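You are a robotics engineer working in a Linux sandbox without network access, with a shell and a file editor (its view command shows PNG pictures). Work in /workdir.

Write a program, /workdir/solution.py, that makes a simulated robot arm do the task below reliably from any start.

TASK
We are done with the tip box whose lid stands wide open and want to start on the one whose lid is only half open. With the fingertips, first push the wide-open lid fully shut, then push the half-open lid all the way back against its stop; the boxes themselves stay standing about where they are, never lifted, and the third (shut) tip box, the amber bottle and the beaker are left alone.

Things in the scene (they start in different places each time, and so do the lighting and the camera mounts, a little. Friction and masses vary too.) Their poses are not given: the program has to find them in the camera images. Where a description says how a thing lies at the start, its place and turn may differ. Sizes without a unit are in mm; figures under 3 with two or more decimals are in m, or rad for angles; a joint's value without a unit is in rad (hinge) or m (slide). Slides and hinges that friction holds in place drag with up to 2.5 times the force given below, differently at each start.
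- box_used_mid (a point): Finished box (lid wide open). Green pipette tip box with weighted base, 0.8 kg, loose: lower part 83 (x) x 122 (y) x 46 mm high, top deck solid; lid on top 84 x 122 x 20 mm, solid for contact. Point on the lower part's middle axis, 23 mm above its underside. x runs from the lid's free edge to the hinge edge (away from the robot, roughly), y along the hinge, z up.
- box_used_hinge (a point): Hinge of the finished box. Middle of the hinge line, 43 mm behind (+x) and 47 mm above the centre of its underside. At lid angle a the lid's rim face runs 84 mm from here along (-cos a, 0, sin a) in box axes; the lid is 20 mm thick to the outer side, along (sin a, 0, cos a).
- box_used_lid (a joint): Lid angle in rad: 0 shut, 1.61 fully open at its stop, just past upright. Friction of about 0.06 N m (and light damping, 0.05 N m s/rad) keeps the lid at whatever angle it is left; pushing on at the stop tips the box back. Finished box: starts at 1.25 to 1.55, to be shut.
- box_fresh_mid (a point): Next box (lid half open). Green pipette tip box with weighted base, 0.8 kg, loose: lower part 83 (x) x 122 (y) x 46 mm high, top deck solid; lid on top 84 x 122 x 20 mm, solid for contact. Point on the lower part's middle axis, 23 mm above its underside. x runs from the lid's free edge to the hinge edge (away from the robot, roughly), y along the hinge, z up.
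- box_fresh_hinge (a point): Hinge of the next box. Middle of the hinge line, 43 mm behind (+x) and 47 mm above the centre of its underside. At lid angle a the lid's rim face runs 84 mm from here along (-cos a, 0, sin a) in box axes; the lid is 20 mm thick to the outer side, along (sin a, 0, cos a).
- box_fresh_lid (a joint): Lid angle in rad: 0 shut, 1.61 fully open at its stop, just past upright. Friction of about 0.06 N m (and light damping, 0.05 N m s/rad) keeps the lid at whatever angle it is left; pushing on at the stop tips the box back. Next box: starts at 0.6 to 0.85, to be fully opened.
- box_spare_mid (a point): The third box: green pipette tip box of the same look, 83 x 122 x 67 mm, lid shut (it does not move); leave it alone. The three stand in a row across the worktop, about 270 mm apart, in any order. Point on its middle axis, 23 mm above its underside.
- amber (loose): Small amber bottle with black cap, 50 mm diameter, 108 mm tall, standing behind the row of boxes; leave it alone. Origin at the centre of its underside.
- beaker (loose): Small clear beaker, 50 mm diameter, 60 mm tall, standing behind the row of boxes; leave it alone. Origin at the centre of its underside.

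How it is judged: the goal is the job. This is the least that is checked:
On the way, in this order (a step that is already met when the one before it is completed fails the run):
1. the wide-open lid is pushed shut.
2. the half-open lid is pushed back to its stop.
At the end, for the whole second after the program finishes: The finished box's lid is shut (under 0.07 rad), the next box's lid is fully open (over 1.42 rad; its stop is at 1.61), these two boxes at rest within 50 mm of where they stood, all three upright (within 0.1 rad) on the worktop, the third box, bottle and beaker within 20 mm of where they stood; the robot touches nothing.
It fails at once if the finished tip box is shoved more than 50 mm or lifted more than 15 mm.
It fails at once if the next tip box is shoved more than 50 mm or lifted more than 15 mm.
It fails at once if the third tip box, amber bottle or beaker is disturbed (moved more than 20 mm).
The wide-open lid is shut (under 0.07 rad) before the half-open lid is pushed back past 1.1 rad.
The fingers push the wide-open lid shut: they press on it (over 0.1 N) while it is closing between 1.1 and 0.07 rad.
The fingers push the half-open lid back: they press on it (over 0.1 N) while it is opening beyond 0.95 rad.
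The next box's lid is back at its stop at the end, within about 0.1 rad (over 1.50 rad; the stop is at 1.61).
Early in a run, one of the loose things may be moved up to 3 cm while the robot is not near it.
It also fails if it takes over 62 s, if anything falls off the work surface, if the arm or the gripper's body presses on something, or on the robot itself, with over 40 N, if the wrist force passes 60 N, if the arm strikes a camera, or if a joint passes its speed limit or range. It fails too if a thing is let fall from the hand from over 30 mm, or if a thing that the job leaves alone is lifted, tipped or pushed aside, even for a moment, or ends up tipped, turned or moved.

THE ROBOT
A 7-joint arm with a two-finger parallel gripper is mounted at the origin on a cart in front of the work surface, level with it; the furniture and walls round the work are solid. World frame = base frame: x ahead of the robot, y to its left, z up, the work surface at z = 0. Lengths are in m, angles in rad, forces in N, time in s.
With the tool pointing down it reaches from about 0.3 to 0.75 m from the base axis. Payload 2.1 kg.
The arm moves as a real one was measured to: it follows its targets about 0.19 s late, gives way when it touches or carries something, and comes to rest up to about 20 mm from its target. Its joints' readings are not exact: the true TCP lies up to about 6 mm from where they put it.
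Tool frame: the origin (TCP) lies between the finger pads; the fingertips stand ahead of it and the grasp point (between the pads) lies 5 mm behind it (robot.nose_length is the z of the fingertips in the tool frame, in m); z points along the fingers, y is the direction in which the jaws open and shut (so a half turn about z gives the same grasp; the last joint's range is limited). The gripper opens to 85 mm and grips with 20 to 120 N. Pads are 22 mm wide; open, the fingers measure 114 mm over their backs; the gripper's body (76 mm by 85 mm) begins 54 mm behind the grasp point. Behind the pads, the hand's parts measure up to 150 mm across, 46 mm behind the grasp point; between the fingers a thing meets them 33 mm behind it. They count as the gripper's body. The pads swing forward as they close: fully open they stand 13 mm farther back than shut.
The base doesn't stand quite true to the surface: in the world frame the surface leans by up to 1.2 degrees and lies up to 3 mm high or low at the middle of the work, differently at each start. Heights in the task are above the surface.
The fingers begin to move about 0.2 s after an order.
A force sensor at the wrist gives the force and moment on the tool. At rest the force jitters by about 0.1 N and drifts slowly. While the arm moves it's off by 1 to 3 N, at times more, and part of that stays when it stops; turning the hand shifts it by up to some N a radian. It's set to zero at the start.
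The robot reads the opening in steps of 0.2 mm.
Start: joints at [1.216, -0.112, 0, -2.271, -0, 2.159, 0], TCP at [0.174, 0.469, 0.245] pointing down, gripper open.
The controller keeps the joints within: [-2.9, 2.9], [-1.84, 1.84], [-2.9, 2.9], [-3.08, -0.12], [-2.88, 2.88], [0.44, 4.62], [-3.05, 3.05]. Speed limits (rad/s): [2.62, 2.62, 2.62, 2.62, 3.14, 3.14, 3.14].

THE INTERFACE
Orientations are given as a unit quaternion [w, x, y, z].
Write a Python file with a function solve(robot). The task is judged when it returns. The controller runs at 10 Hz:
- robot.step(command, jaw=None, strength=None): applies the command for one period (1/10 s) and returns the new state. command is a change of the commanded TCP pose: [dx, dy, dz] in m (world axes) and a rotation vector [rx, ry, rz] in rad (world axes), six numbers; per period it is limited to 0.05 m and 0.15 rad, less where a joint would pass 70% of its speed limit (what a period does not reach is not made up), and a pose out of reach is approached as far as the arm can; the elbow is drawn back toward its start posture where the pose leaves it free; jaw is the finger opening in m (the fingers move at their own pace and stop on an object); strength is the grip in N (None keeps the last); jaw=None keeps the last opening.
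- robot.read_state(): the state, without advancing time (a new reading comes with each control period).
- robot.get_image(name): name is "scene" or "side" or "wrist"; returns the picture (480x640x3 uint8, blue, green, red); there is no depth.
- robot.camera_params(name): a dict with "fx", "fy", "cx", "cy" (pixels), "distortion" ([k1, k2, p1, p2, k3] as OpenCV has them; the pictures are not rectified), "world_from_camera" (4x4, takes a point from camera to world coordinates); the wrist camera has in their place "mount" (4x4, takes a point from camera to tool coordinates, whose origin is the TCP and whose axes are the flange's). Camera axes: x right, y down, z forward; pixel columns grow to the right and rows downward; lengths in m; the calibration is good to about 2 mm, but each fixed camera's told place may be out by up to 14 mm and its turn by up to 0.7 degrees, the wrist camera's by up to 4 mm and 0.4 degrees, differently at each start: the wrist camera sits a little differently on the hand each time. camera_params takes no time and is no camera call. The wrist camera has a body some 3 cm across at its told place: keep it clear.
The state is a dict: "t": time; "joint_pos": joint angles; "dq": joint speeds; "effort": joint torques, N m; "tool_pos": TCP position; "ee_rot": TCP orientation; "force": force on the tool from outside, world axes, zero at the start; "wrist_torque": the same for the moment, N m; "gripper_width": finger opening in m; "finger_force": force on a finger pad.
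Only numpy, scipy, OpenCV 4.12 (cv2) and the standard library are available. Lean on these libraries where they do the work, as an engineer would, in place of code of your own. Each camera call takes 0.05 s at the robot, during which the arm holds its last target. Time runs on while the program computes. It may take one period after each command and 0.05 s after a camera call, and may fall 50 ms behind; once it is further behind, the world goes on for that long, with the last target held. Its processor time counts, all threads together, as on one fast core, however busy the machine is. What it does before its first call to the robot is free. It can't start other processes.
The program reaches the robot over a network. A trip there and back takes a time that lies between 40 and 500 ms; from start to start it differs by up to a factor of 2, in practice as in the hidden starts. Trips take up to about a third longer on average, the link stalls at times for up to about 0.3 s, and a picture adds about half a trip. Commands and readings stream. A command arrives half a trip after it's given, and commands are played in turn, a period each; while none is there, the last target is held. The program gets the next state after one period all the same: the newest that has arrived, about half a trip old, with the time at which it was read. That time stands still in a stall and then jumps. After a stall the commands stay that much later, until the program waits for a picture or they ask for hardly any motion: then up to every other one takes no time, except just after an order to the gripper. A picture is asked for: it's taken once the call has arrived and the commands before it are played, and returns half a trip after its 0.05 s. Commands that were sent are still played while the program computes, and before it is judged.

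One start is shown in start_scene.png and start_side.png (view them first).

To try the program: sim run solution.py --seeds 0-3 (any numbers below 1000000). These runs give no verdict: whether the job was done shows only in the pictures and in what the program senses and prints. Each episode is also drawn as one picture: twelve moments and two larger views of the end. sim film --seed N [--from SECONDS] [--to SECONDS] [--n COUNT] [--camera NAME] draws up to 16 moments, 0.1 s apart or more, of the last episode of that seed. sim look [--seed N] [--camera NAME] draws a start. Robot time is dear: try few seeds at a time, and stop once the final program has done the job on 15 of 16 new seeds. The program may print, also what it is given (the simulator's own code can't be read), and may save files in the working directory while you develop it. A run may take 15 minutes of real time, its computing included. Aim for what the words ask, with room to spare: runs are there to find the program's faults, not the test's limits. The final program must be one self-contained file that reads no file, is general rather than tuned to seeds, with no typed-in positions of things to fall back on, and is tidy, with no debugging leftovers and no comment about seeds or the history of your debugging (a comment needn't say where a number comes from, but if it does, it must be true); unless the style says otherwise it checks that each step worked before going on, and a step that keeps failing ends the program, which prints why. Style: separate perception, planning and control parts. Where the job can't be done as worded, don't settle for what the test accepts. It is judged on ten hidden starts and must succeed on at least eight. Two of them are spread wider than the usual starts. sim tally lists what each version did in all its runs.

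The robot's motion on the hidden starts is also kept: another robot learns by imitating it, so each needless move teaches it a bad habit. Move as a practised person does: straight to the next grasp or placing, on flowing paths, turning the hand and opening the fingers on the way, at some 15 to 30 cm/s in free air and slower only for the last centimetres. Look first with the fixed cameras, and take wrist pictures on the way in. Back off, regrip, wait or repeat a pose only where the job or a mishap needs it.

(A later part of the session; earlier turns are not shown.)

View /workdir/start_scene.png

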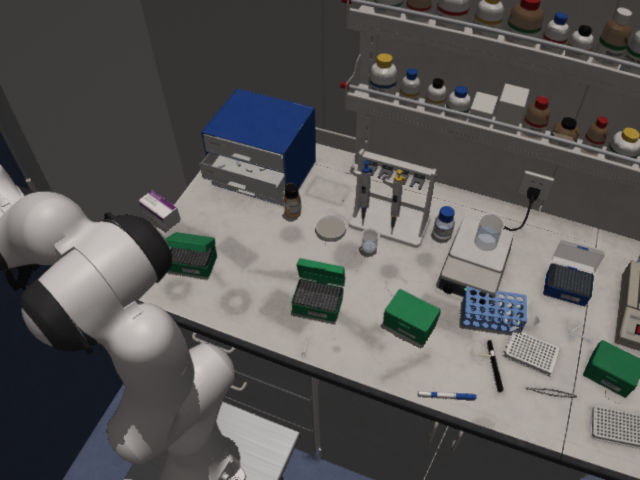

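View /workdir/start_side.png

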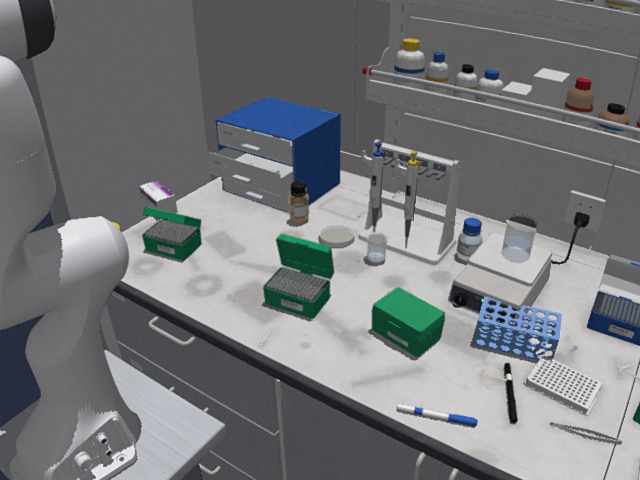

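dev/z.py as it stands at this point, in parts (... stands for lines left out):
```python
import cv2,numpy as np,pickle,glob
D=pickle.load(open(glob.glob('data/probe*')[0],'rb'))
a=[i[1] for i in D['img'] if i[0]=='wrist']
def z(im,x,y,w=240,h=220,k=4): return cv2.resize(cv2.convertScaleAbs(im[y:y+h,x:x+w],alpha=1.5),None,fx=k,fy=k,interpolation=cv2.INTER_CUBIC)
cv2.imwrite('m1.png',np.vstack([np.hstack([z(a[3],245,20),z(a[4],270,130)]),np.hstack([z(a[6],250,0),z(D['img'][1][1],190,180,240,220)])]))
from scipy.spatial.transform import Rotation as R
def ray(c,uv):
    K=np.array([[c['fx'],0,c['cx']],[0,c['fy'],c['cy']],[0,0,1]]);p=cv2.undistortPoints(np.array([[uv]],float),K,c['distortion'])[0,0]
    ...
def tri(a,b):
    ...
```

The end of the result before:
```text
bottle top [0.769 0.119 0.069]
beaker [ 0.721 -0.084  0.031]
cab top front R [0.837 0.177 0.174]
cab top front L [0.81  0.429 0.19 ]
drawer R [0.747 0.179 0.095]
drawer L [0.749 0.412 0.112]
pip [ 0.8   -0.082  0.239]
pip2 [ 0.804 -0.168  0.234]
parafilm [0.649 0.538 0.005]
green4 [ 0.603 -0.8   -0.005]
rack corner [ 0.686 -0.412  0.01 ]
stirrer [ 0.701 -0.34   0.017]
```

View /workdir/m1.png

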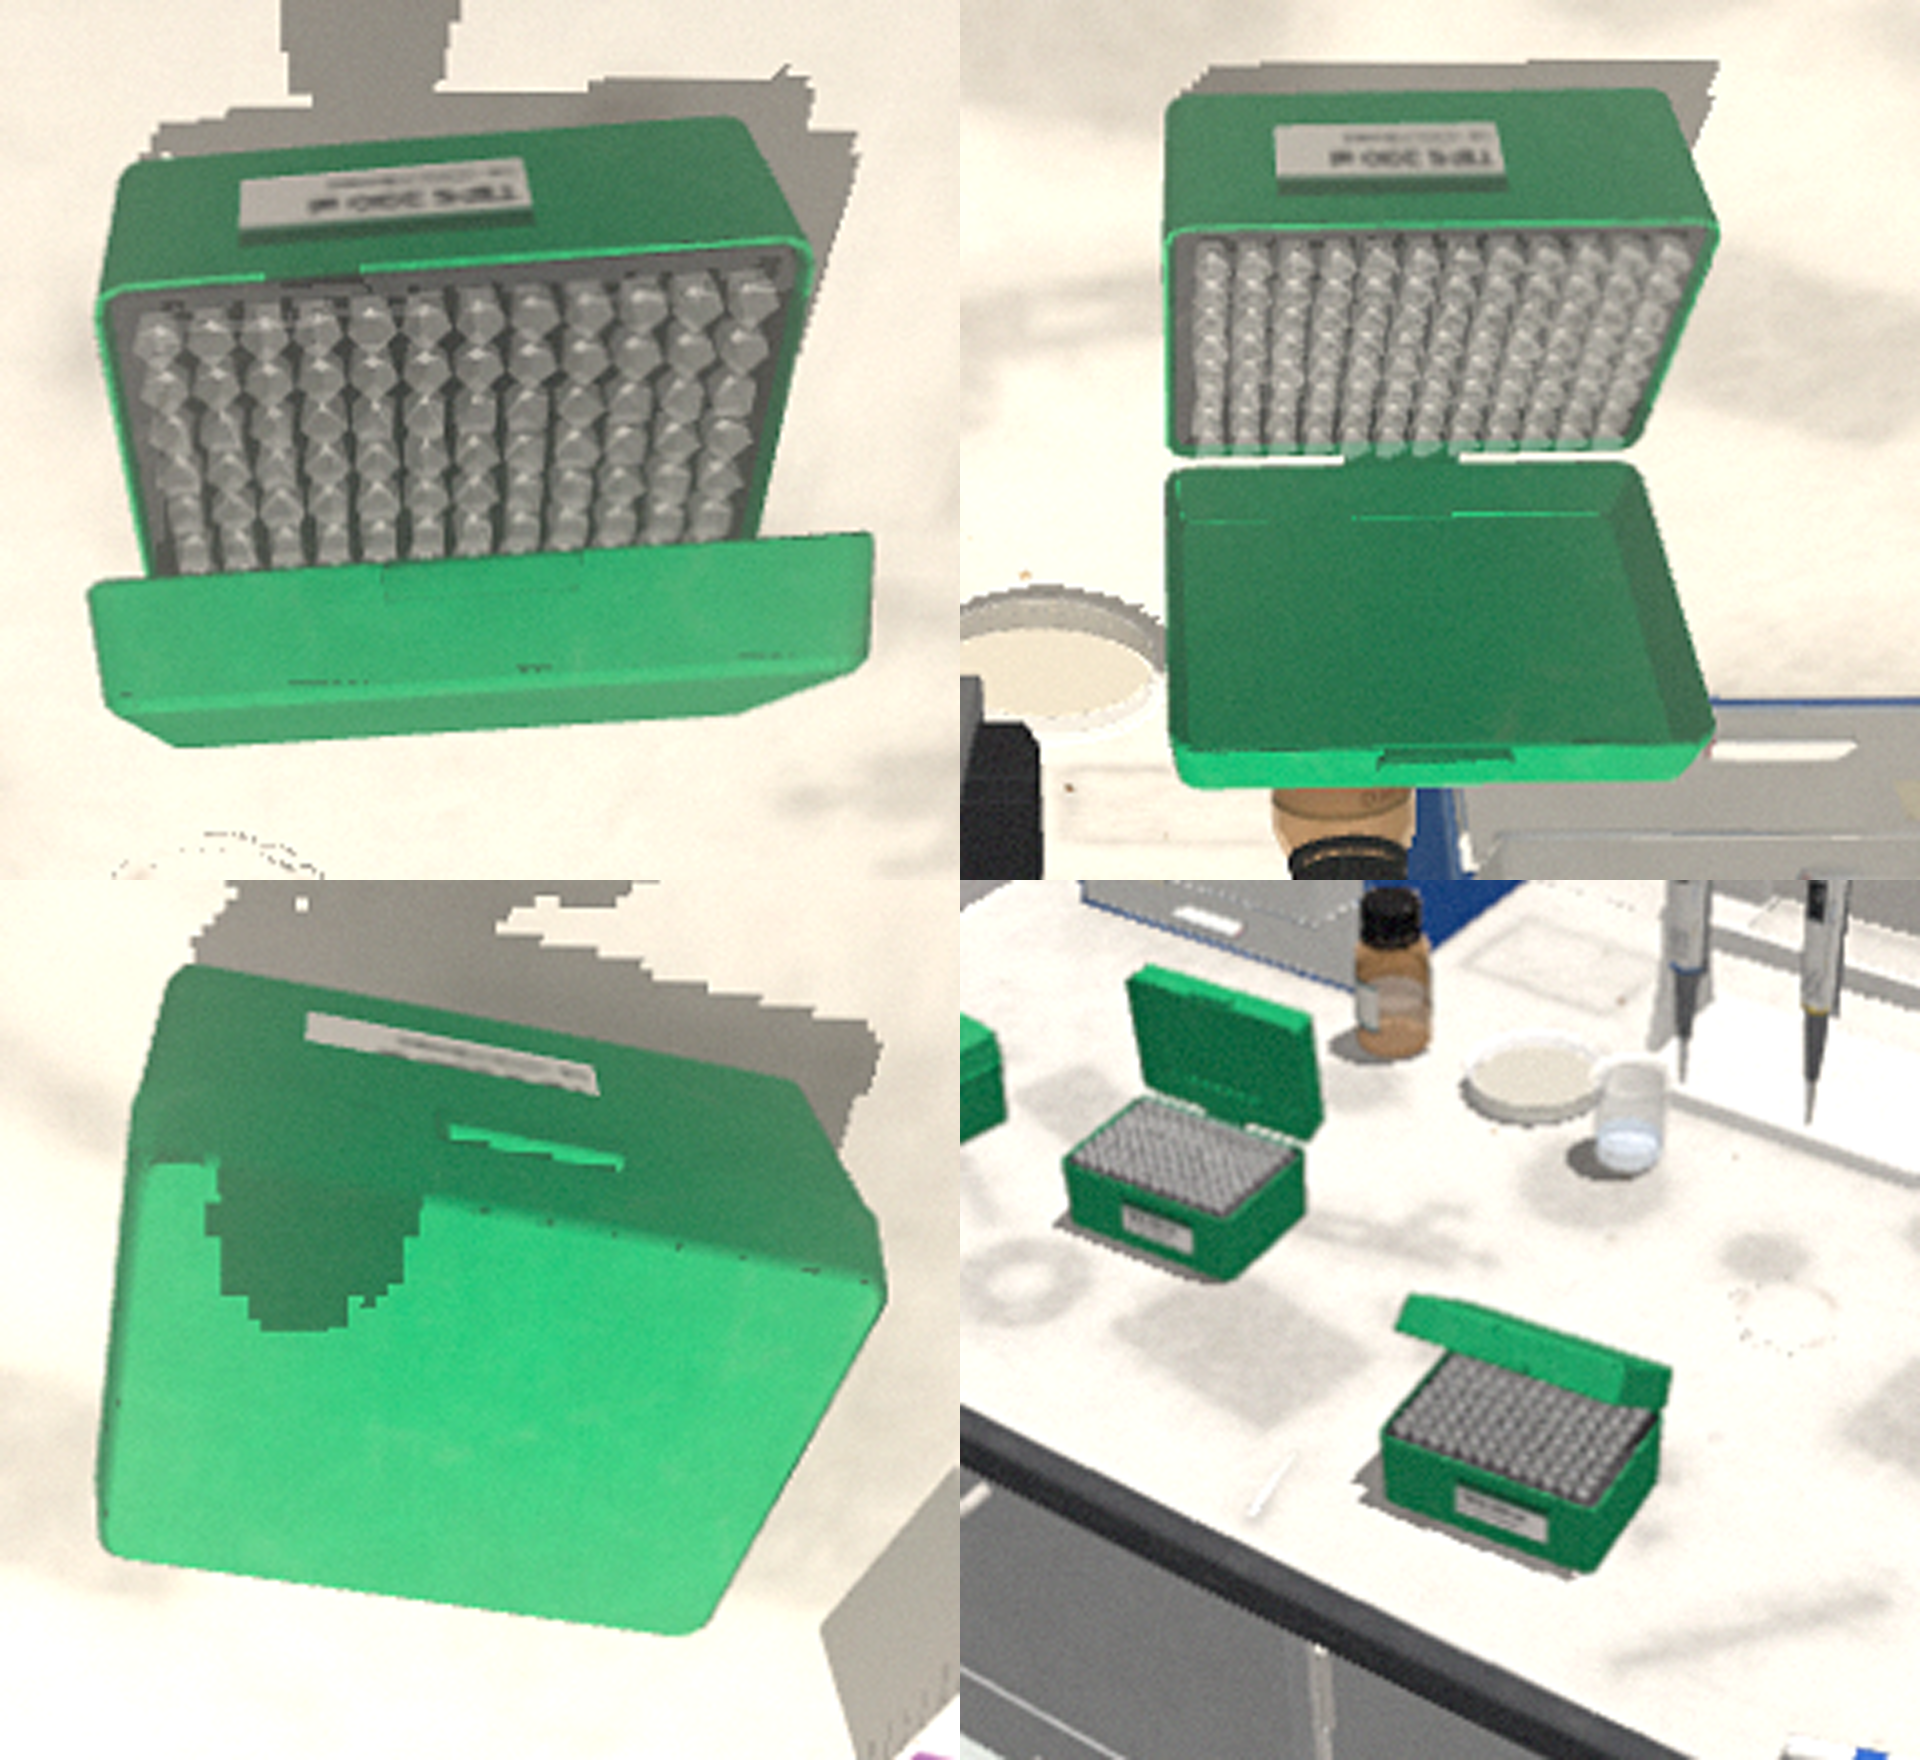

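```bash
cd /workdir; cat > dev/perc.py <<'E'
"""Shut the wide-open tip box, then push the half-open one back to its stop.

Perception fits a two-part box model to the green outline in the pictures, planning turns a
fitted box into fingertip paths about its hinge, and control streams those paths to the arm.
"""
from collections import deque
from dataclasses import dataclass, replace

import cv2
import numpy as np
from scipy.interpolate import CubicSpline
from scipy.optimize import least_squares
from scipy.spatial.transform import Rotation


class TaskError(Exception):
    """A step could not be completed."""


# ----------------------------------------------------------------------------- box model

HINGE = np.array([0.043, 0.0, 0.047])
LID_LENGTH = 0.084
LID_THICKNESS = 0.020
LID_STOP = 1.61


def rounded_rectangle(half_x, half_y, z, radius=0.004):
    """Outline points of a level rectangle with rounded corners."""
    arc = np.linspace(0, np.pi / 2, 3)
    return np.array([[sx * (half_x - radius + radius * np.cos(t)),
                      sy * (half_y - radius + radius * np.sin(t)), z]
                     for sx in (-1, 1) for sy in (-1, 1) for t in arc])


BASE_SHAPE = np.vstack([rounded_rectangle(0.0415, 0.061, 0.0), rounded_rectangle(0.0415, 0.061, 0.046)])
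DECK_SHAPE = rounded_rectangle(0.040, 0.0595, 0.047)
LID_SHAPE = np.vstack([rounded_rectangle(0.042, 0.061, 0.047), rounded_rectangle(0.042, 0.061, 0.067)])


@dataclass(frozen=True)
class Box:
    """A tip box: centre of its underside, its turn and lean, and its lid angle."""
    x: float
    y: float
    z: float = 0.0
    yaw: float = 0.0
    pitch: float = 0.0
    roll: float = 0.0
    lid: float = 0.0

    @property
    def position(self):
        return np.array([self.x, self.y, self.z])

    @property
    def axes(self):
        return Rotation.from_euler("ZYX", [self.yaw, self.pitch, self.roll]).as_matrix()

    def to_world(self, points):
        return np.asarray(points) @ self.axes.T + self.position

    def to_local(self, points):
        return (np.asarray(points) - self.position) @ self.axes

    def vertices(self):
        """World points of the lower part, followed by those of the lid."""
        c, s = np.cos(self.lid), np.sin(self.lid)
        swing = np.array([[c, 0, s], [0, 1, 0], [-s, 0, c]])
        return self.to_world(np.vstack([BASE_SHAPE, (LID_SHAPE - HINGE) @ swing.T + HINGE]))


# ----------------------------------------------------------------------------- perception

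# Convex parts of the shut hand that the wrist camera sees, in the tool frame.
HAND_PARTS = [np.array([[x, s * y, z] for x, y, z in part for s in (-1, 1)]) for part in (
    [(-0.015, 0.017, 0.018), (-0.015, 0.020, -0.040)],
    [(-0.020, 0.030, -0.018), (-0.020, 0.080, -0.050), (0.030, 0.080, -0.050)])]


def hull(pixels):
    return cv2.convexHull(np.round(pixels).astype(np.int32))


class View:
    """One rectified picture, reduced to how green it is, with the pose of its camera."""

    def __init__(self, image, params, world_from_camera):
        self.matrix = np.array([[params["fx"], 0, params["cx"]], [0, params["fy"], params["cy"]], [0, 0, 1]])
        self.axes, self.origin = world_from_camera[:3, :3], world_from_camera[:3, 3]
        blue, green, red = cv2.split(cv2.undistort(image, self.matrix, np.asarray(params["distortion"])))
        self.green = cv2.subtract(green, cv2.max(blue, red)).astype(np.float32)
        self.mask = (self.green > 6 + 0.15 * green.astype(np.float32)).astype(np.float32)
        self.visible = np.zeros(green.shape, np.uint8)
        self.visible[3:-3, 3:-3] = 1

    def project(self, points):
        rays = (points - self.origin) @ self.axes @ self.matrix.T
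        return rays[..., :2] / rays[..., 2:]

    def hide(self, points):
        """Mark what lies behind the convex hull of the world points as unseen."""
        cv2.fillConvexPoly(self.visible, hull(self.project(points)), 0)

    def on_level(self, pixel, z):
        """World point at height z that is seen at the pixel."""
        ray = self.axes @ np.linalg.solve(self.matrix, [*pixel, 1.0])
        return self.origin + ray * (z - self.origin[2]) / ray[2]


def sample(image, pixels):
    pixels = pixels.astype(np.float32)
    return cv2.remap(image, pixels[..., 0], pixels[..., 1], cv2.INTER_LINEAR)


def green_spots(views, count):
    """Places within the arm's reach where the views show a box-sized green patch, best first."""
    x, y = np.meshgrid(np.arange(0.3, 0.72, 0.01), np.arange(-0.55, 0.55, 0.01))
    grid = np.dstack([x, y, np.full_like(x, 0.04)])
    score = sum(sample(cv2.GaussianBlur(v.mask, (0, 0), 12), v.project(grid)) for v in views)
    spots = []
    while len(spots) < count and score.max() > 0.1:
        best = np.unravel_index(score.argmax(), score.shape)
        spots.append(Box(x[best], y[best]))
        score[np.hypot(x - x[best], y - y[best]) < 0.14] = 0
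    return spots


def match_box(view, guess, yaws, lids, reach):
    """Best of the given turns and lid angles, slid up to `reach` metres over the green mask."""
    middle = guess.position + [0, 0, 0.045]
    centre = view.project(middle)
    pixels_per_metre = view.matrix[0, 0] / ((middle - view.origin) @ view.axes[:, 2])
    shrink = min(1.0, 300 / pixels_per_metre)
    half, slide = (int(length * pixels_per_metre * shrink) for length in (0.13, reach))
    size = 2 * (half + slide) + 1
    evidence = cv2.blur((2 * view.mask - 1) * view.visible, (round(1 / shrink),) * 2)
    crop = np.c_[np.eye(2) * shrink, half + slide - centre * shrink]
    evidence = cv2.warpAffine(evidence, crop, (size, size))
    best = (-np.inf, None, None)
    for yaw in yaws:
        for lid in lids:
            box = replace(guess, yaw=yaw, lid=lid)
            pixels = (view.project(np.vstack([box.vertices(), box.to_world(DECK_SHAPE)])) - centre) * shrink + half
            base, cover, deck = np.split(pixels, [len(BASE_SHAPE), -len(DECK_SHAPE)])
            template = np.zeros((2 * half + 1,) * 2, np.float32)
            for part, value in ((base, 1), (deck, 0), (cover, 1)):
                cv2.fillConvexPoly(template, hull(part), value)
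            _, score, _, shift = cv2.minMaxLoc(cv2.matchTemplate(evidence, template, cv2.TM_CCORR))
            if score > best[0]:
                best = (score, box, shift)
    _, box, shift = best
    x, y, _ = view.on_level(centre + (np.array(shift) - slide) / shrink, middle[2])
    return replace(box, x=x, y=y)


def outline(view, box):
    """Points on the box's outline, as weights on its vertices, and their outward image normals."""
    pixels = view.project(box.vertices())
    spacing = np.ptp(pixels, axis=0).max() / 35
    lid_area = np.zeros_like(view.visible)
    cv2.fillConvexPoly(lid_area, hull(pixels[len(BASE_SHAPE):]), 1)
    weights, normals = [], []
    for first, count, seen in ((0, len(BASE_SHAPE), view.visible > lid_area),
                               (len(BASE_SHAPE), len(LID_SHAPE), view.visible)):
        ring = first + cv2.convexHull(pixels[first:first + count].astype(np.float32), returnPoints=False).ravel()
        for i, j in zip(ring, np.roll(ring, -1)):
            edge = pixels[j] - pixels[i]
            n = int(np.hypot(*edge) / spacing)
            if n < 2:
                continue
            w = np.zeros((n, len(pixels)))
            w[:, j] = (np.arange(n) + 0.5) / n
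            w[:, i] = 1 - w[:, j]
            w = w[sample(seen.astype(np.uint8), (w @ pixels)[None])[0] > 0]
            weights.append(w)
            normals.append(np.tile([edge[1], -edge[0]] / np.hypot(*edge), (len(w), 1)))
    return np.vstack(weights), np.vstack(normals)


def find_edges(view, pixels, normals, span):
    """Along each normal, the offset in pixels at which green ends, and whether it was found."""
    offsets = np.arange(-span - 3, span + 4)
    lines = pixels[:, None] + offsets[None, :, None] * normals[:, None]
    green = sample(view.green, lines)
    inner, outer = green[:, 2:-4], green[:, 4:-2]
    clear = (green[:, 6:] < 0.3 * inner + 3) & (sample(view.visible, lines)[:, 6:] > 0)
    drop = (inner - outer) * clear
    k = np.argmax(np.minimum(drop, 25) * (1 - 0.5 * np.abs(offsets[3:-3]) / span) + 0.1 * drop, axis=1)
    rows, near = np.arange(len(k))[:, None], k[:, None] + np.arange(1, 5)
    fall = np.maximum(green[rows, near] - green[rows, near + 1], 0) + 1e-6
    return (fall * (offsets[near] + 0.5)).sum(1) / fall.sum(1), drop[rows[:, 0], k] > 8


def refine_box(view, guess, spreads, spans):
    """Fit the outline to the picture's edges. `spreads` says how far each free field may stray.

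    Returns the box and the share of its visible outline that lies on an edge.
    """
    names, spread = list(spreads), np.array(list(spreads.values()))
    start = np.array([getattr(guess, name) for name in names])

    def build(steps):
        return replace(guess, **dict(zip(names, start + steps * spread)))

    steps, support = np.zeros(len(names)), 0.0
    for span in spans:
        box = build(steps)
        weights, normals = outline(view, box)
        if len(weights) < 20:
            return guess, 0.0
        pixels = view.project(weights @ box.vertices())
        offsets, found = find_edges(view, pixels, normals, span)
        slopes = np.column_stack([
            ((view.project(weights @ build(steps + 1e-3 * unit).vertices()) - pixels) * normals).sum(1) / 1e-3
            for unit in np.eye(len(names))])
        lhs = np.vstack([slopes[found], np.eye(len(names))])
        rhs = np.r_[offsets[found] + slopes[found] @ steps, np.zeros(len(names))]
        fit = least_squares(lambda s: lhs @ s - rhs, steps, jac=lambda s: lhs.copy(),
                            loss="cauchy", f_scale=max(0.7, span / 4), max_nfev=8)
        steps = fit.x
        support = np.sum(np.abs(fit.fun[:found.sum()]) < 1.2) / len(weights)
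    return build(steps), support


ON_TABLE = dict(x=0.02, y=0.02, yaw=0.2, lid=0.2)
FREE = dict(x=0.02, y=0.02, z=0.008, yaw=0.2, pitch=0.008, roll=0.008, lid=0.2)
E
cat > dev/t1.py <<'E'
import sys,pickle,glob,time; sys.path.insert(0,'dev')
from perc import *
import perc
cv2.setNumThreads(1)
D=pickle.load(open(glob.glob('data/probe*')[0],'rb'))
def T(s):
    M=np.eye(4);q=s['ee_rot'];M[:3,:3]=Rotation.from_quat(q,scalar_first=True).as_matrix();M[:3,3]=s['tool_pos'];return M
def draw(v,im,par,boxes,k=2):
    im=cv2.undistort(im,v.matrix,par['distortion']); im[v.visible==0]//=2; im[v.visible==0,2]+=60
    im=cv2.resize(im,None,fx=k,fy=k)
    for b in boxes:
        w,n=outline(v,b);p=v.project(w@b.vertices())
        for q in p: cv2.circle(im,tuple(np.round((q+.5)*k-.5).astype(int)),1,(255,0,255),-1)
    return im
def fmt(b): return np.round([b.x,b.y,b.z,b.yaw,b.pitch,b.roll,b.lid],4)
np.set_printoptions(suppress=True,linewidth=150)
if __name__=='__main__':
  t=time.time()
  vs=[View(im,D['cams'][n],D['cams'][n]['world_from_camera']) for n,im,_,_ in D['img'][:2]]
  sp=green_spots(vs,3);print(time.time()-t)
  out=[]
  for v,(n,im,_,_) in zip(vs,D['img']):
    bs=[]
    for s in sp:
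        t=time.time();b=match_box(v,s,np.linspace(-.8,.8,9),[0,.6,.85,1.25,1.55],.05);t1=time.time()
        c,q=refine_box(v,b,ON_TABLE,(5,3,2));print(n,fmt(s)[:2],fmt(b),fmt(c),q,t1-t,time.time()-t1);bs.append(c)
    out.append(draw(v,im,D['cams'][n],bs))
  obs=[]
  for n,im,a,s in D['img']:
    if n!='wrist':continue
    v=View(im,D['cams'][n],T(s)@D['cams'][n]['mount'])
    for p in HAND_PARTS: v.hide(p@T(s)[:3,:3].T+s['tool_pos'])
    r=[]
    for i,b in enumerate(bs):
        u=v.project(b.position+[0,0,.04])
        if not(40<u[0]<600 and 0<u[1]<400):continue
        t=time.time();b=match_box(v,b,[b.yaw],[b.lid],.06);t1=time.time()
        c,q=refine_box(v,b,FREE,(12,8,4,3));print(i,fmt(c),round(q,2),t1-t,time.time()-t1);r.append(c);obs.append((i,v,c))
    out.append(draw(v,im,D['cams'][n],r))
  pickle.dump(obs,open('data/obs.pk','wb'))
  cv2.imwrite('m1.png',np.vstack([np.hstack(out[:2]),np.hstack([out[3],out[6]])]))
E
python3 dev/t1.py
```

View /workdir/m1.png

```text
0.025321245193481445
scene [0.5  0.31] [ 0.5134  0.3333  0.     -0.2     0.      0.      0.    ] [ 0.512   0.331   0.     -0.1791  0.      0.     -0.1984] 0.6614173228346457 0.03118300437927246 0.006649494171142578
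scene [0.6  0.12] [ 0.5478  0.1059  0.     -0.4     0.      0.      0.85  ] [ 0.5479  0.1119  0.     -0.4338  0.      0.      0.8389] 0.3 0.02724313735961914 0.006256103515625
scene [ 0.47 -0.18] [ 0.4321 -0.1871  0.      0.2     0.      0.      0.6   ] [ 0.4311 -0.1851  0.      0.0956  0.      0.      0.6749] 0.85 0.0285036563873291 0.006354570388793945
side [0.5  0.31] [ 0.4974  0.3028  0.     -0.4     0.      0.      0.    ] [ 0.5011  0.3088  0.     -0.2062  0.      0.     -0.2624] 0.6825396825396826 0.029880046844482422 0.006205320358276367
side [0.6  0.12] [0.5207 0.0859 0.     0.     0.     0.     1.25  ] [0.5105 0.0815 0.     0.0175 0.     0.     1.3533] 0.5905511811023622 0.028656482696533203 0.006307125091552734
side [ 0.47 -0.18] [ 0.4251 -0.2004  0.      0.      0.      0.      0.6   ] [ 0.4232 -0.1987  0.      0.0834  0.      0.      0.657 ] 0.5757575757575758 0.029104948043823242 0.005856037139892578
0 [ 0.5188  0.3137 -0.0155 -0.1737 -0.2189 -0.0003  0.19  ] 0.72 0.002711057662963867 0.00781393051147461
1 [ 0.5218  0.0841 -0.0046  0.0402  0.0006  0.0001  1.4917] 0.91 0.0020215511322021484 0.006360292434692383
0 [ 0.5104  0.3138  0.0024 -0.1765 -0.0054 -0.0009 -0.191 ] 0.72 0.001703500747680664 0.008314132690429688
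1 [ 0.5228  0.0895 -0.01    0.0371 -0.2175  0.0201  1.7928] 0.63 0.0013935565948486328 0.00796055793762207
2 [ 0.4251 -0.2075 -0.006   0.0693  0.0309 -0.0255  0.6584] 0.91 0.0016067028045654297 0.007171630859375
2 [ 0.4266 -0.1984 -0.0105  0.0781 -0.0007 -0.0023  0.6887] 0.82 0.002814054489135742 0.007950544357299805
2 [ 0.4256 -0.196  -0.0002  0.0759  0.0684 -0.0017  0.6188] 0.91 0.0018124580383300781 0.008986949920654297
1 [ 0.5194  0.0953 -0.0002  0.042   0.0369  0.0112  1.3925] 0.77 0.0029561519622802734 0.00834512710571289
0 [ 0.505   0.3233  0.0086 -0.1622 -0.001   0.0159 -0.3738] 0.67 0.002851724624633789 0.008597850799560547
1 [ 0.5219  0.0901 -0.0042  0.0384  0.0119 -0.0001  1.4742] 0.84 0.002072572708129883 0.00802302360534668
0 [ 0.5136  0.3228 -0.0069 -0.1612 -0.0706  0.0245  0.0818] 0.72 0.0029382705688476562 0.009341716766357422
```

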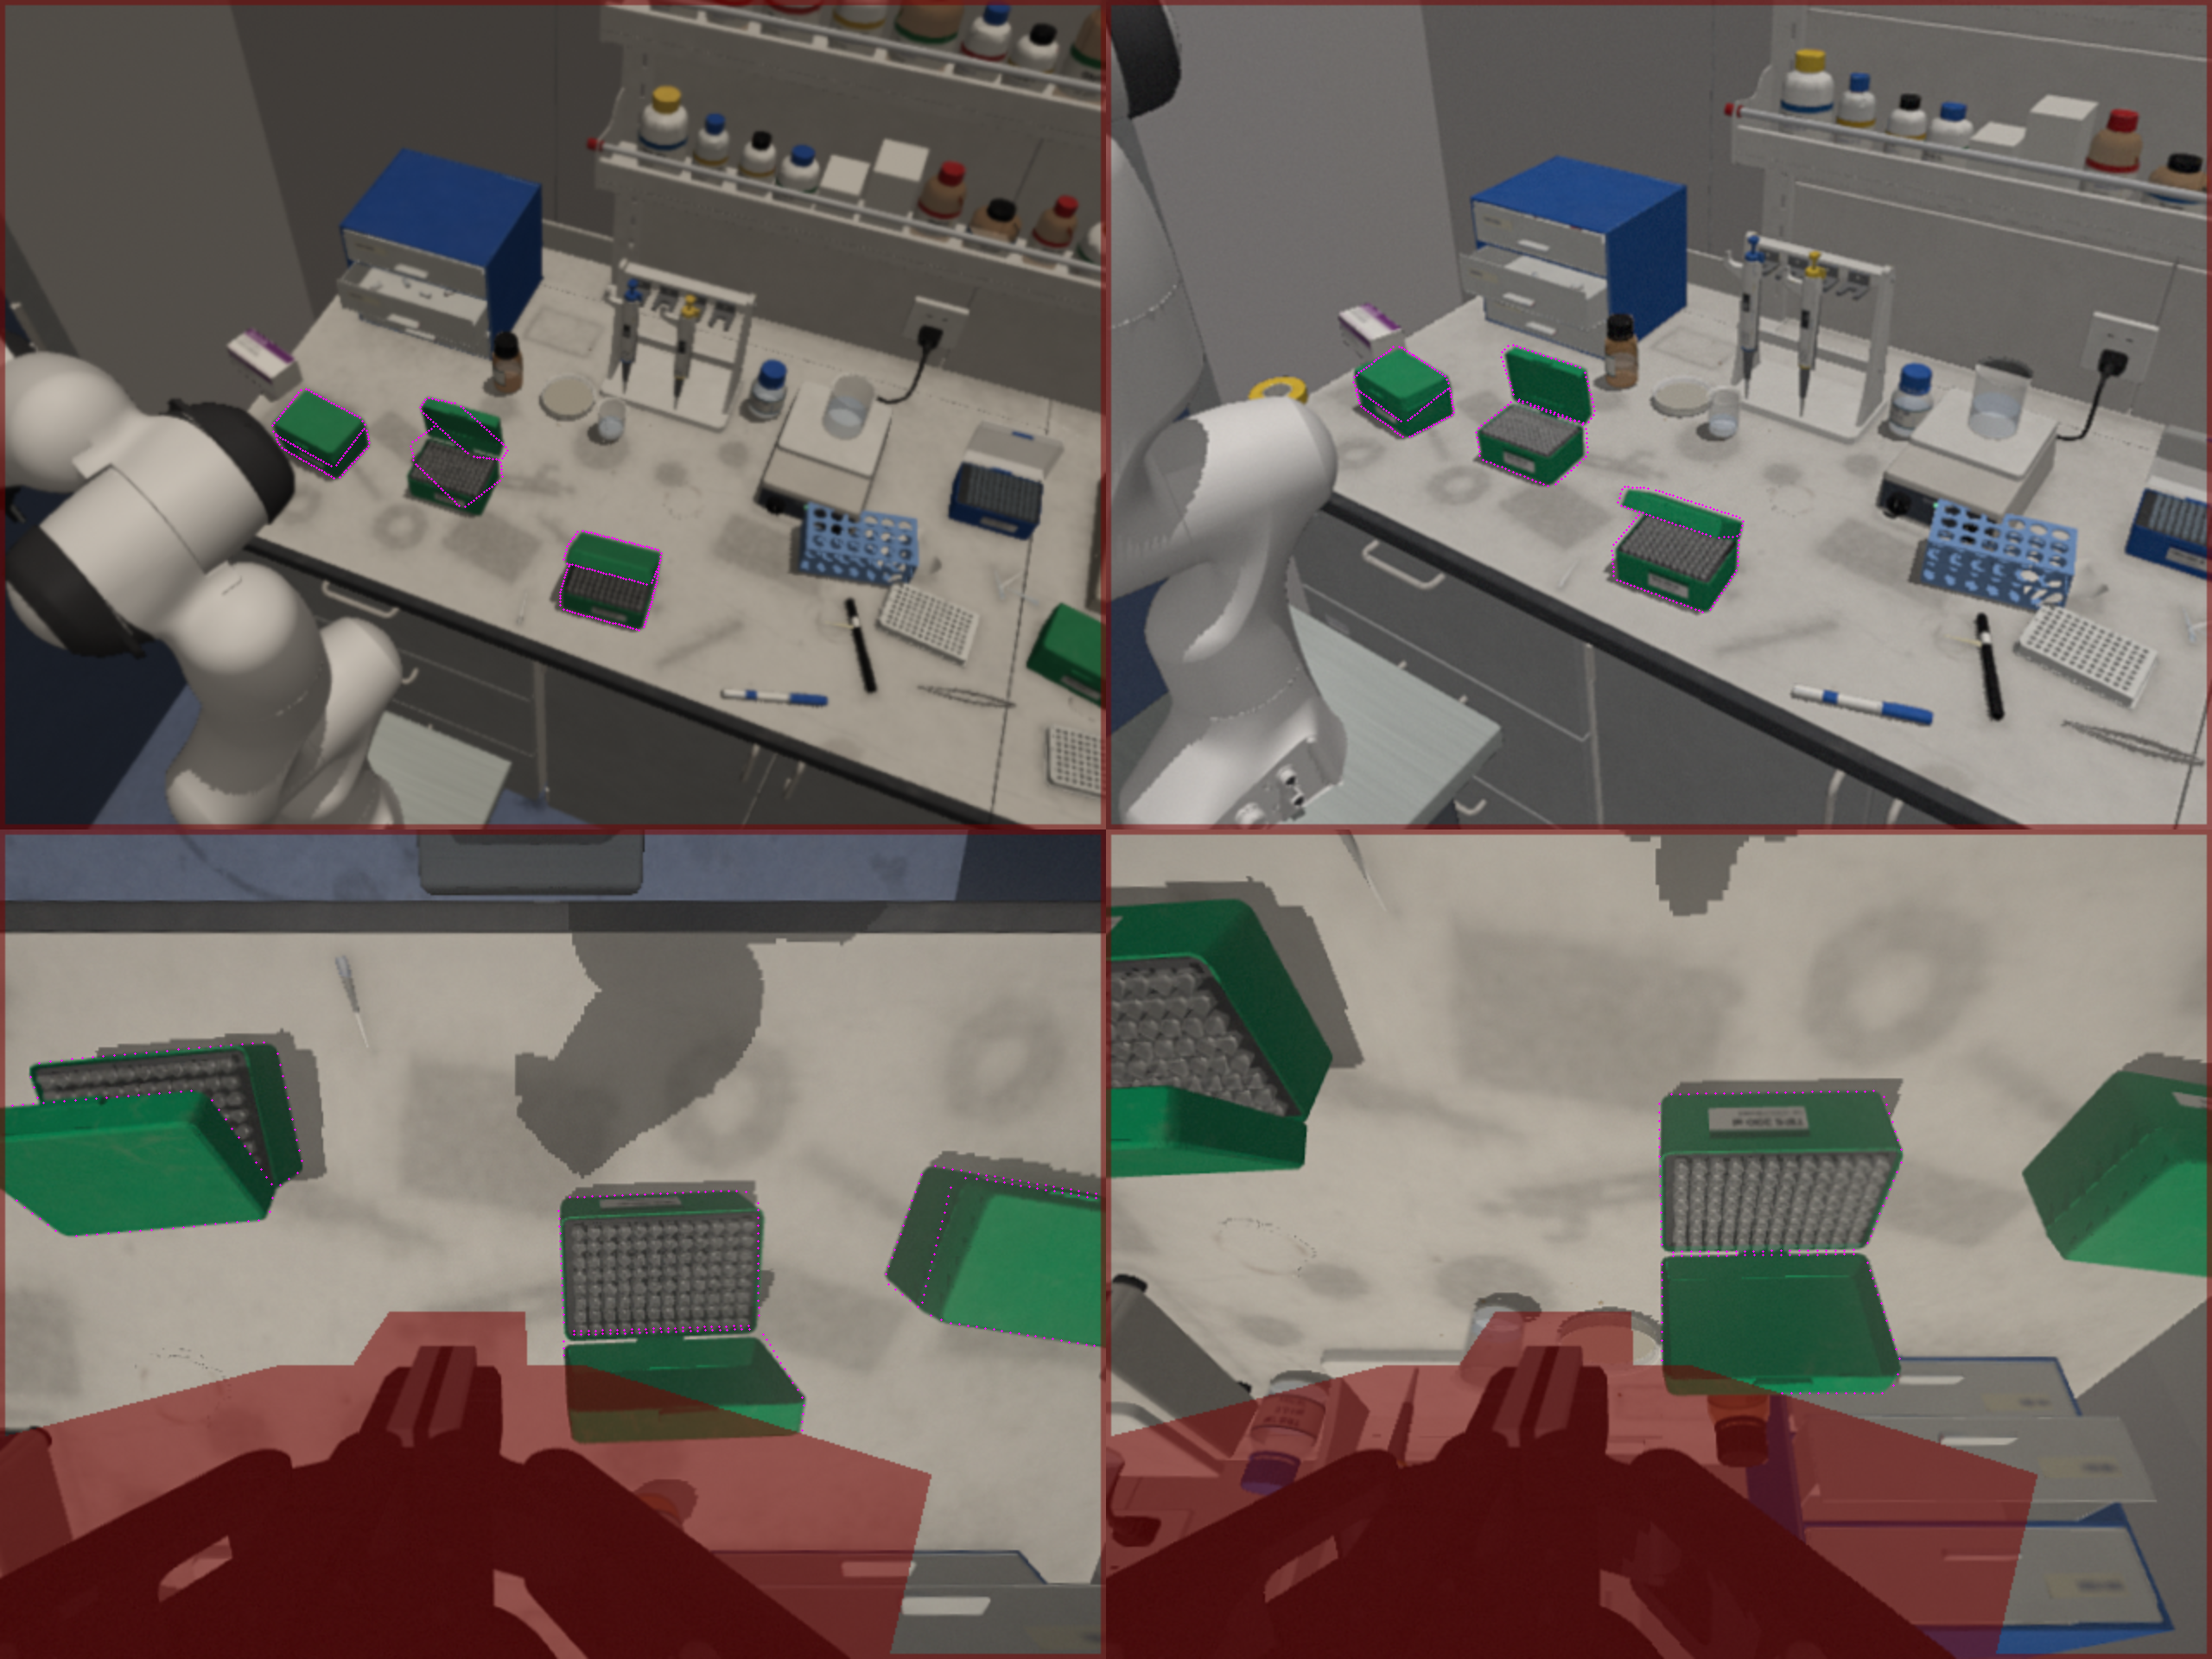

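```bash
cd /workdir; python3 - <<'E'
s=open('dev/perc.py').read()
a=s.index("        lhs = np.vstack([slopes[found]");b=s.index("    return build(steps), support")
s=s[:a]+'''        slopes, target = slopes[found], offsets[found] + slopes[found] @ steps
        for _ in range(6):
            trust = 0.5 / (1 + ((slopes @ steps - target) / max(0.7, span / 4)) ** 2)
            steps = np.linalg.solve(slopes.T * trust @ slopes + np.eye(len(names)), slopes.T * trust @ target)
        support = np.sum(np.abs(slopes @ steps - target) < 1.2) / len(weights)
'''+s[b:]
s=s.replace('''    [(-0.015, 0.017, 0.018), (-0.015, 0.020, -0.040)],
    [(-0.020, 0.030, -0.018), (-0.020, 0.080, -0.050), (0.030, 0.080, -0.050)])]''','''    [(-0.014, 0.014, 0.017), (-0.016, 0.019, -0.002), (-0.016, 0.022, -0.030), (0.010, 0.022, -0.030)],
    [(-0.012, 0.034, -0.022), (-0.010, 0.080, -0.062), (0.030, 0.080, -0.062)])]''')
open('dev/perc.py','w').write(s)
E
sed -i 's/1.25,1.55\],.05)/1.25,1.55],.09)/' dev/t1.py; python3 dev/t1.py
cat > dev/cal.py <<'E'
import sys; sys.path.insert(0,'dev')
from t1 import *
obs=pickle.load(open('data/obs.pk','rb'))
p0=np.array([.0415,.061,.0415,.061,.046,.042,.061,.047,.042,.061,.067,0,0,0.0])
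def setp(p):
    perc.BASE_SHAPE=np.vstack([rounded_rectangle(p[0],p[1],p[13]),rounded_rectangle(p[2],p[3],p[4])])
    perc.LID_SHAPE=np.vstack([rounded_rectangle(p[5],p[6],p[7])+[p[11],0,0],rounded_rectangle(p[8],p[9],p[10])+[p[12],0,0]])
F=['x','y','z','yaw','pitch','roll']
x=np.r_[p0,[0,1.47,.67],[[getattr(c,f) for f in F] for i,v,c in obs].__array__().ravel()]
ids=np.array([o[0] for o in obs]);n=len(p0)
def bx(x,k): return Box(*x[n+3+6*k:n+9+6*k],lid=x[n+ids[k]] if ids[k] else 0.)
for span in(8,6,4,3,3,3):
    setp(x[:n]);M=[]
    for k,(i,v,c) in enumerate(obs):
        b=bx(x,k);w,nn=outline(v,b);px=v.project(w@b.vertices());o,f=find_edges(v,px,nn,span);M.append((w[f],nn[f],(px+o[:,None]*nn)[f]))
    def res(x):
        setp(x[:n]);r=[((v.project(w@bx(x,k).vertices())-t)*nn).sum(1) for k,((i,v,c),(w,nn,t)) in enumerate(zip(obs,M))]
        P=x[n+3:].reshape(-1,6)
        pr=[((P[ids==i,:3]-P[ids==i,:3].mean(0))/.004).ravel() for i in range(3)]
        return np.concatenate(r+pr+[P[:,4:].ravel()/.01,P[:,2]/.01,(x[:n]-p0)/.003,[(x[6]-.061)/.0001,x[13]/.0001]])
    f=least_squares(res,x,loss='soft_l1',f_scale=.5,x_scale=1e-3,max_nfev=25);x=f.x
    print(np.median(abs(f.fun)),(x[:n]*1000).round(1),x[n:n+3])
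print(np.c_[ids,x[n+3:].reshape(-1,6)].round(4))
E
python3 dev/cal.py
```

```text
0.018138408660888672
scene [0.5  0.31] [ 0.5134  0.3333  0.     -0.2     0.      0.      0.    ] [ 0.5119  0.3309  0.     -0.1795  0.      0.     -0.1893] 0.6614173228346457 0.035443782806396484 0.0034186840057373047
scene [0.6  0.12] [0.5213 0.1074 0.     0.     0.     0.     1.55  ] [0.521  0.1038 0.     0.0323 0.     0.     1.4314] 0.6592592592592592 0.03362751007080078 0.0033550262451171875
scene [ 0.47 -0.18] [ 0.4321 -0.1871  0.      0.2     0.      0.      0.6   ] [ 0.4311 -0.1853  0.      0.0974  0.      0.      0.6748] 0.85 0.033785343170166016 0.0033066272735595703
side [0.5  0.31] [ 0.4974  0.3028  0.     -0.4     0.      0.      0.    ] [ 0.501   0.3082  0.     -0.2322  0.      0.     -0.2037] 0.609375 0.03369617462158203 0.003187894821166992
side [0.6  0.12] [0.5047 0.0811 0.     0.     0.     0.     1.55  ] [0.5102 0.0832 0.     0.0024 0.     0.     1.3655] 0.6015625 0.03295731544494629 0.0030670166015625
side [ 0.47 -0.18] [ 0.4251 -0.2004  0.      0.      0.      0.      0.6   ] [ 0.4232 -0.1988  0.      0.0834  0.      0.      0.6574] 0.5789473684210527 0.03330564498901367 0.0031728744506835938
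0 [ 0.5132  0.3148 -0.0036 -0.176  -0.0014 -0.0003 -0.1377] 0.7 0.0017538070678710938 0.004389524459838867
1 [ 0.522   0.0839 -0.0049  0.0407  0.0012 -0.0014  1.4956] 0.69 0.001405477523803711 0.004083871841430664
0 [ 0.5102  0.3137  0.0026 -0.1772 -0.0026 -0.0004 -0.1973] 0.7 0.002745389938354492 0.004346132278442383
1 [ 0.5199  0.0886 -0.0041  0.0348  0.001  -0.0002  1.4608] 0.66 0.0018067359924316406 0.004436969757080078
2 [ 0.4256 -0.206  -0.0057  0.0738  0.003  -0.0096  0.6919] 0.87 0.0017299652099609375 0.004003047943115234
2 [ 0.4266 -0.1983 -0.0103  0.0785 -0.0004 -0.0012  0.6884] 0.82 0.00171661376953125 0.0045130252838134766
2 [ 0.4279 -0.1956 -0.0024  0.0777  0.003   0.0004  0.6847] 0.84 0.0028209686279296875 0.004802703857421875
1 [ 0.5212  0.0952 -0.0015  0.0275  0.0047 -0.0003  1.4236] 0.83 0.0017924308776855469 0.0047054290771484375
0 [ 0.5052  0.3229  0.0083 -0.1716 -0.0011  0.0037 -0.3708] 0.67 0.0027878284454345703 0.00459599494934082
1 [ 0.5223  0.0899 -0.0045  0.0392  0.0033 -0.0004  1.4823] 0.87 0.0020062923431396484 0.0044291019439697266
0 [ 0.5097  0.322   0.0002 -0.1692 -0.0022  0.0044 -0.1365] 0.64 0.002775907516479492 0.004545450210571289
Traceback (most recent call last):
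  File "/workdir/dev/cal.py", line 9, in <module>
    x=np.r_[p0,[0,1.47,.67],[[getattr(c,f) for f in F] for i,v,c in obs].__array__().ravel()]
                            ^^^^^^^^^^^^^^^^^^^^^^^^^^^^^^^^^^^^^^^^^^^^^^^^^^^^^^
AttributeError: 'list' object has no attribute '__array__'
```

```bash
cd /workdir; sed -i 's/\[\[getattr(c,f) for f in F\] for i,v,c in obs\].__array__().ravel()/np.ravel([[getattr(c,f) for f in F] for i,v,c in obs])/' dev/cal.py; python3 dev/cal.py
```

```text
0.25982820519752525 [39.9 59.6 41.1 61.4 46.2 45.7 61.  45.4 39.9 59.7 66.7  2.5  0.6  0. ] [-0.28364458  1.51436954  0.71438975]
0.20886603221795808 [40.  59.3 41.6 61.2 47.4 46.2 61.  45.2 39.8 59.1 66.9  2.1 -0.   0.1] [-77.92228448   1.51305627   0.7210709 ]
0.2078725896772016 [40.  59.3 41.7 61.2 47.4 46.1 61.  45.3 39.9 59.  66.9  2.2 -0.1  0.1] [-779.58125082    1.51148979    0.71918753]
0.2005661847105225 [40.  59.3 41.6 61.2 47.4 46.1 61.  45.3 39.8 59.  66.9  2.2 -0.1  0.1] [-1559.16647826     1.51117412     0.71840289]
0.20269867888940118 [40.  59.3 41.7 61.2 47.5 46.1 61.  45.3 39.8 59.  66.9  2.2 -0.1  0.1] [21828.36050595     1.51047037     0.71881524]
0.20241612413245838 [40.  59.3 41.6 61.2 47.4 46.1 61.  45.3 39.8 59.  66.9  2.3 -0.1  0.1] [-87313.44273349      1.51090493      0.7180807 ]
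[[ 0.      0.5107  0.3142  0.001  -0.1869 -0.0471  0.0013]
 [ 1.      0.5197  0.0859 -0.0038  0.0426  0.0121 -0.0036]
 [ 0.      0.5105  0.3159 -0.004  -0.1761  0.0014 -0.0027]
 [ 1.      0.5187  0.0882 -0.0058  0.0311  0.0039 -0.0077]
 [ 2.      0.4251 -0.2039 -0.0023  0.0702  0.0141 -0.0143]
 [ 2.      0.4249 -0.1991 -0.0039  0.0762  0.0141 -0.0037]
 [ 2.      0.4258 -0.1962 -0.0005  0.0753  0.0003 -0.0024]
 [ 1.      0.5197  0.0948 -0.001   0.0365 -0.0006  0.001 ]
 [ 0.      0.5081  0.3221  0.0009 -0.1687  0.0162  0.0058]
 [ 1.      0.5183  0.0937 -0.0015  0.0513  0.0046  0.014 ]
 [ 0.      0.5075  0.322   0.0018 -0.1701  0.0003  0.005 ]]
```

```bash
cd /workdir; python3 - <<'E'
s=open('dev/perc.py').read()
s=s.replace('''    return np.vstack(weights), np.vstack(normals)
''','''    weights, normals = np.vstack(weights), np.vstack(normals)
    # Along the hinge, several edges lie too close together to be told apart.
    from_hinge = box.to_local(weights @ box.vertices()) - HINGE
    distinct = np.hypot(from_hinge[:, 0], from_hinge[:, 2]) > 0.010
    return weights[distinct], normals[distinct]
''')
open('dev/perc.py','w').write(s)
s=open('dev/cal.py').read()
s=s.replace("x[13]/.0001]","x[13]/.0001,x[n],(x[5]+x[11]-.0415)/.0001]")
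s+='''
out=[]
W=[e for e in D['img'] if e[0]=='wrist']
for k,(i,v,c) in enumerate(obs):
    im=min(W,key=lambda e:np.linalg.norm((T(e[3])@D['cams']['wrist']['mount'])[:3,3]-v.origin))[1]
    b=bx(x,k);d=draw(v,im,D['cams']['wrist'],[b],3);u=(v.project(b.position+[0,0,.06])*3).astype(int)
    out.append(cv2.getRectSubPix(d,(700,640),tuple(map(float,u))))
cv2.imwrite('m1.png',np.vstack([np.hstack([out[j] for j in r]) for r in([1,3,5],[6,7,10])]))
'''
open('dev/cal.py','w').write(s)
E
python3 dev/cal.py
```

View /workdir/m1.png

```text
0.21558342052864415 [40.3 59.7 41.9 61.3 47.5 42.2 61.6 48.6 40.4 59.9 67.8 -0.7 -0.7  0.5] [0.         1.4710681  0.67469947]
0.18007661995002588 [40.1 59.1 41.5 61.  46.9 42.6 61.  46.5 39.9 58.9 66.7 -1.1 -0.3  0.1] [0.         1.48303783 0.70040163]
0.18963039276972407 [40.1 59.1 41.5 61.  47.  42.6 61.  46.5 39.9 58.9 66.7 -1.1 -0.3  0.2] [0.         1.48651743 0.70128777]
0.18468315127371004 [40.1 59.1 41.4 61.  46.9 42.6 61.  46.5 40.  58.9 66.8 -1.1 -0.3  0.1] [-0.          1.48539377  0.70088819]
0.18391524382773666 [40.1 59.1 41.4 61.  46.9 42.6 61.  46.5 39.9 58.9 66.8 -1.1 -0.3  0.1] [-0.          1.48575864  0.70074069]
0.18600714514781397 [40.1 59.1 41.5 61.  46.9 42.6 61.  46.5 40.  58.9 66.8 -1.1 -0.3  0.1] [-0.         1.4853555  0.7008333]
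[[ 0.      0.5107  0.3142  0.0018 -0.1898 -0.0578  0.002 ]
 [ 1.      0.5193  0.0865 -0.0022  0.0359  0.0114 -0.0127]
 [ 0.      0.51    0.3142 -0.0016 -0.1767  0.0014 -0.0014]
 [ 1.      0.5184  0.0881 -0.0039  0.0335  0.0109 -0.0061]
 [ 2.      0.4247 -0.2029 -0.0004  0.0701  0.0173 -0.0179]
 [ 2.      0.4249 -0.1991 -0.0026  0.0768  0.014  -0.0025]
 [ 2.      0.4255 -0.1962  0.0001  0.0759  0.0005 -0.0013]
 [ 1.      0.5191  0.0949 -0.0004  0.0402  0.0025  0.0038]
 [ 0.      0.5076  0.322   0.0015 -0.1688  0.0206  0.0049]
 [ 1.      0.5174  0.0941 -0.0008  0.0395  0.0155  0.0058]
 [ 0.      0.5074  0.3221  0.002  -0.1696  0.0013  0.0061]]
```

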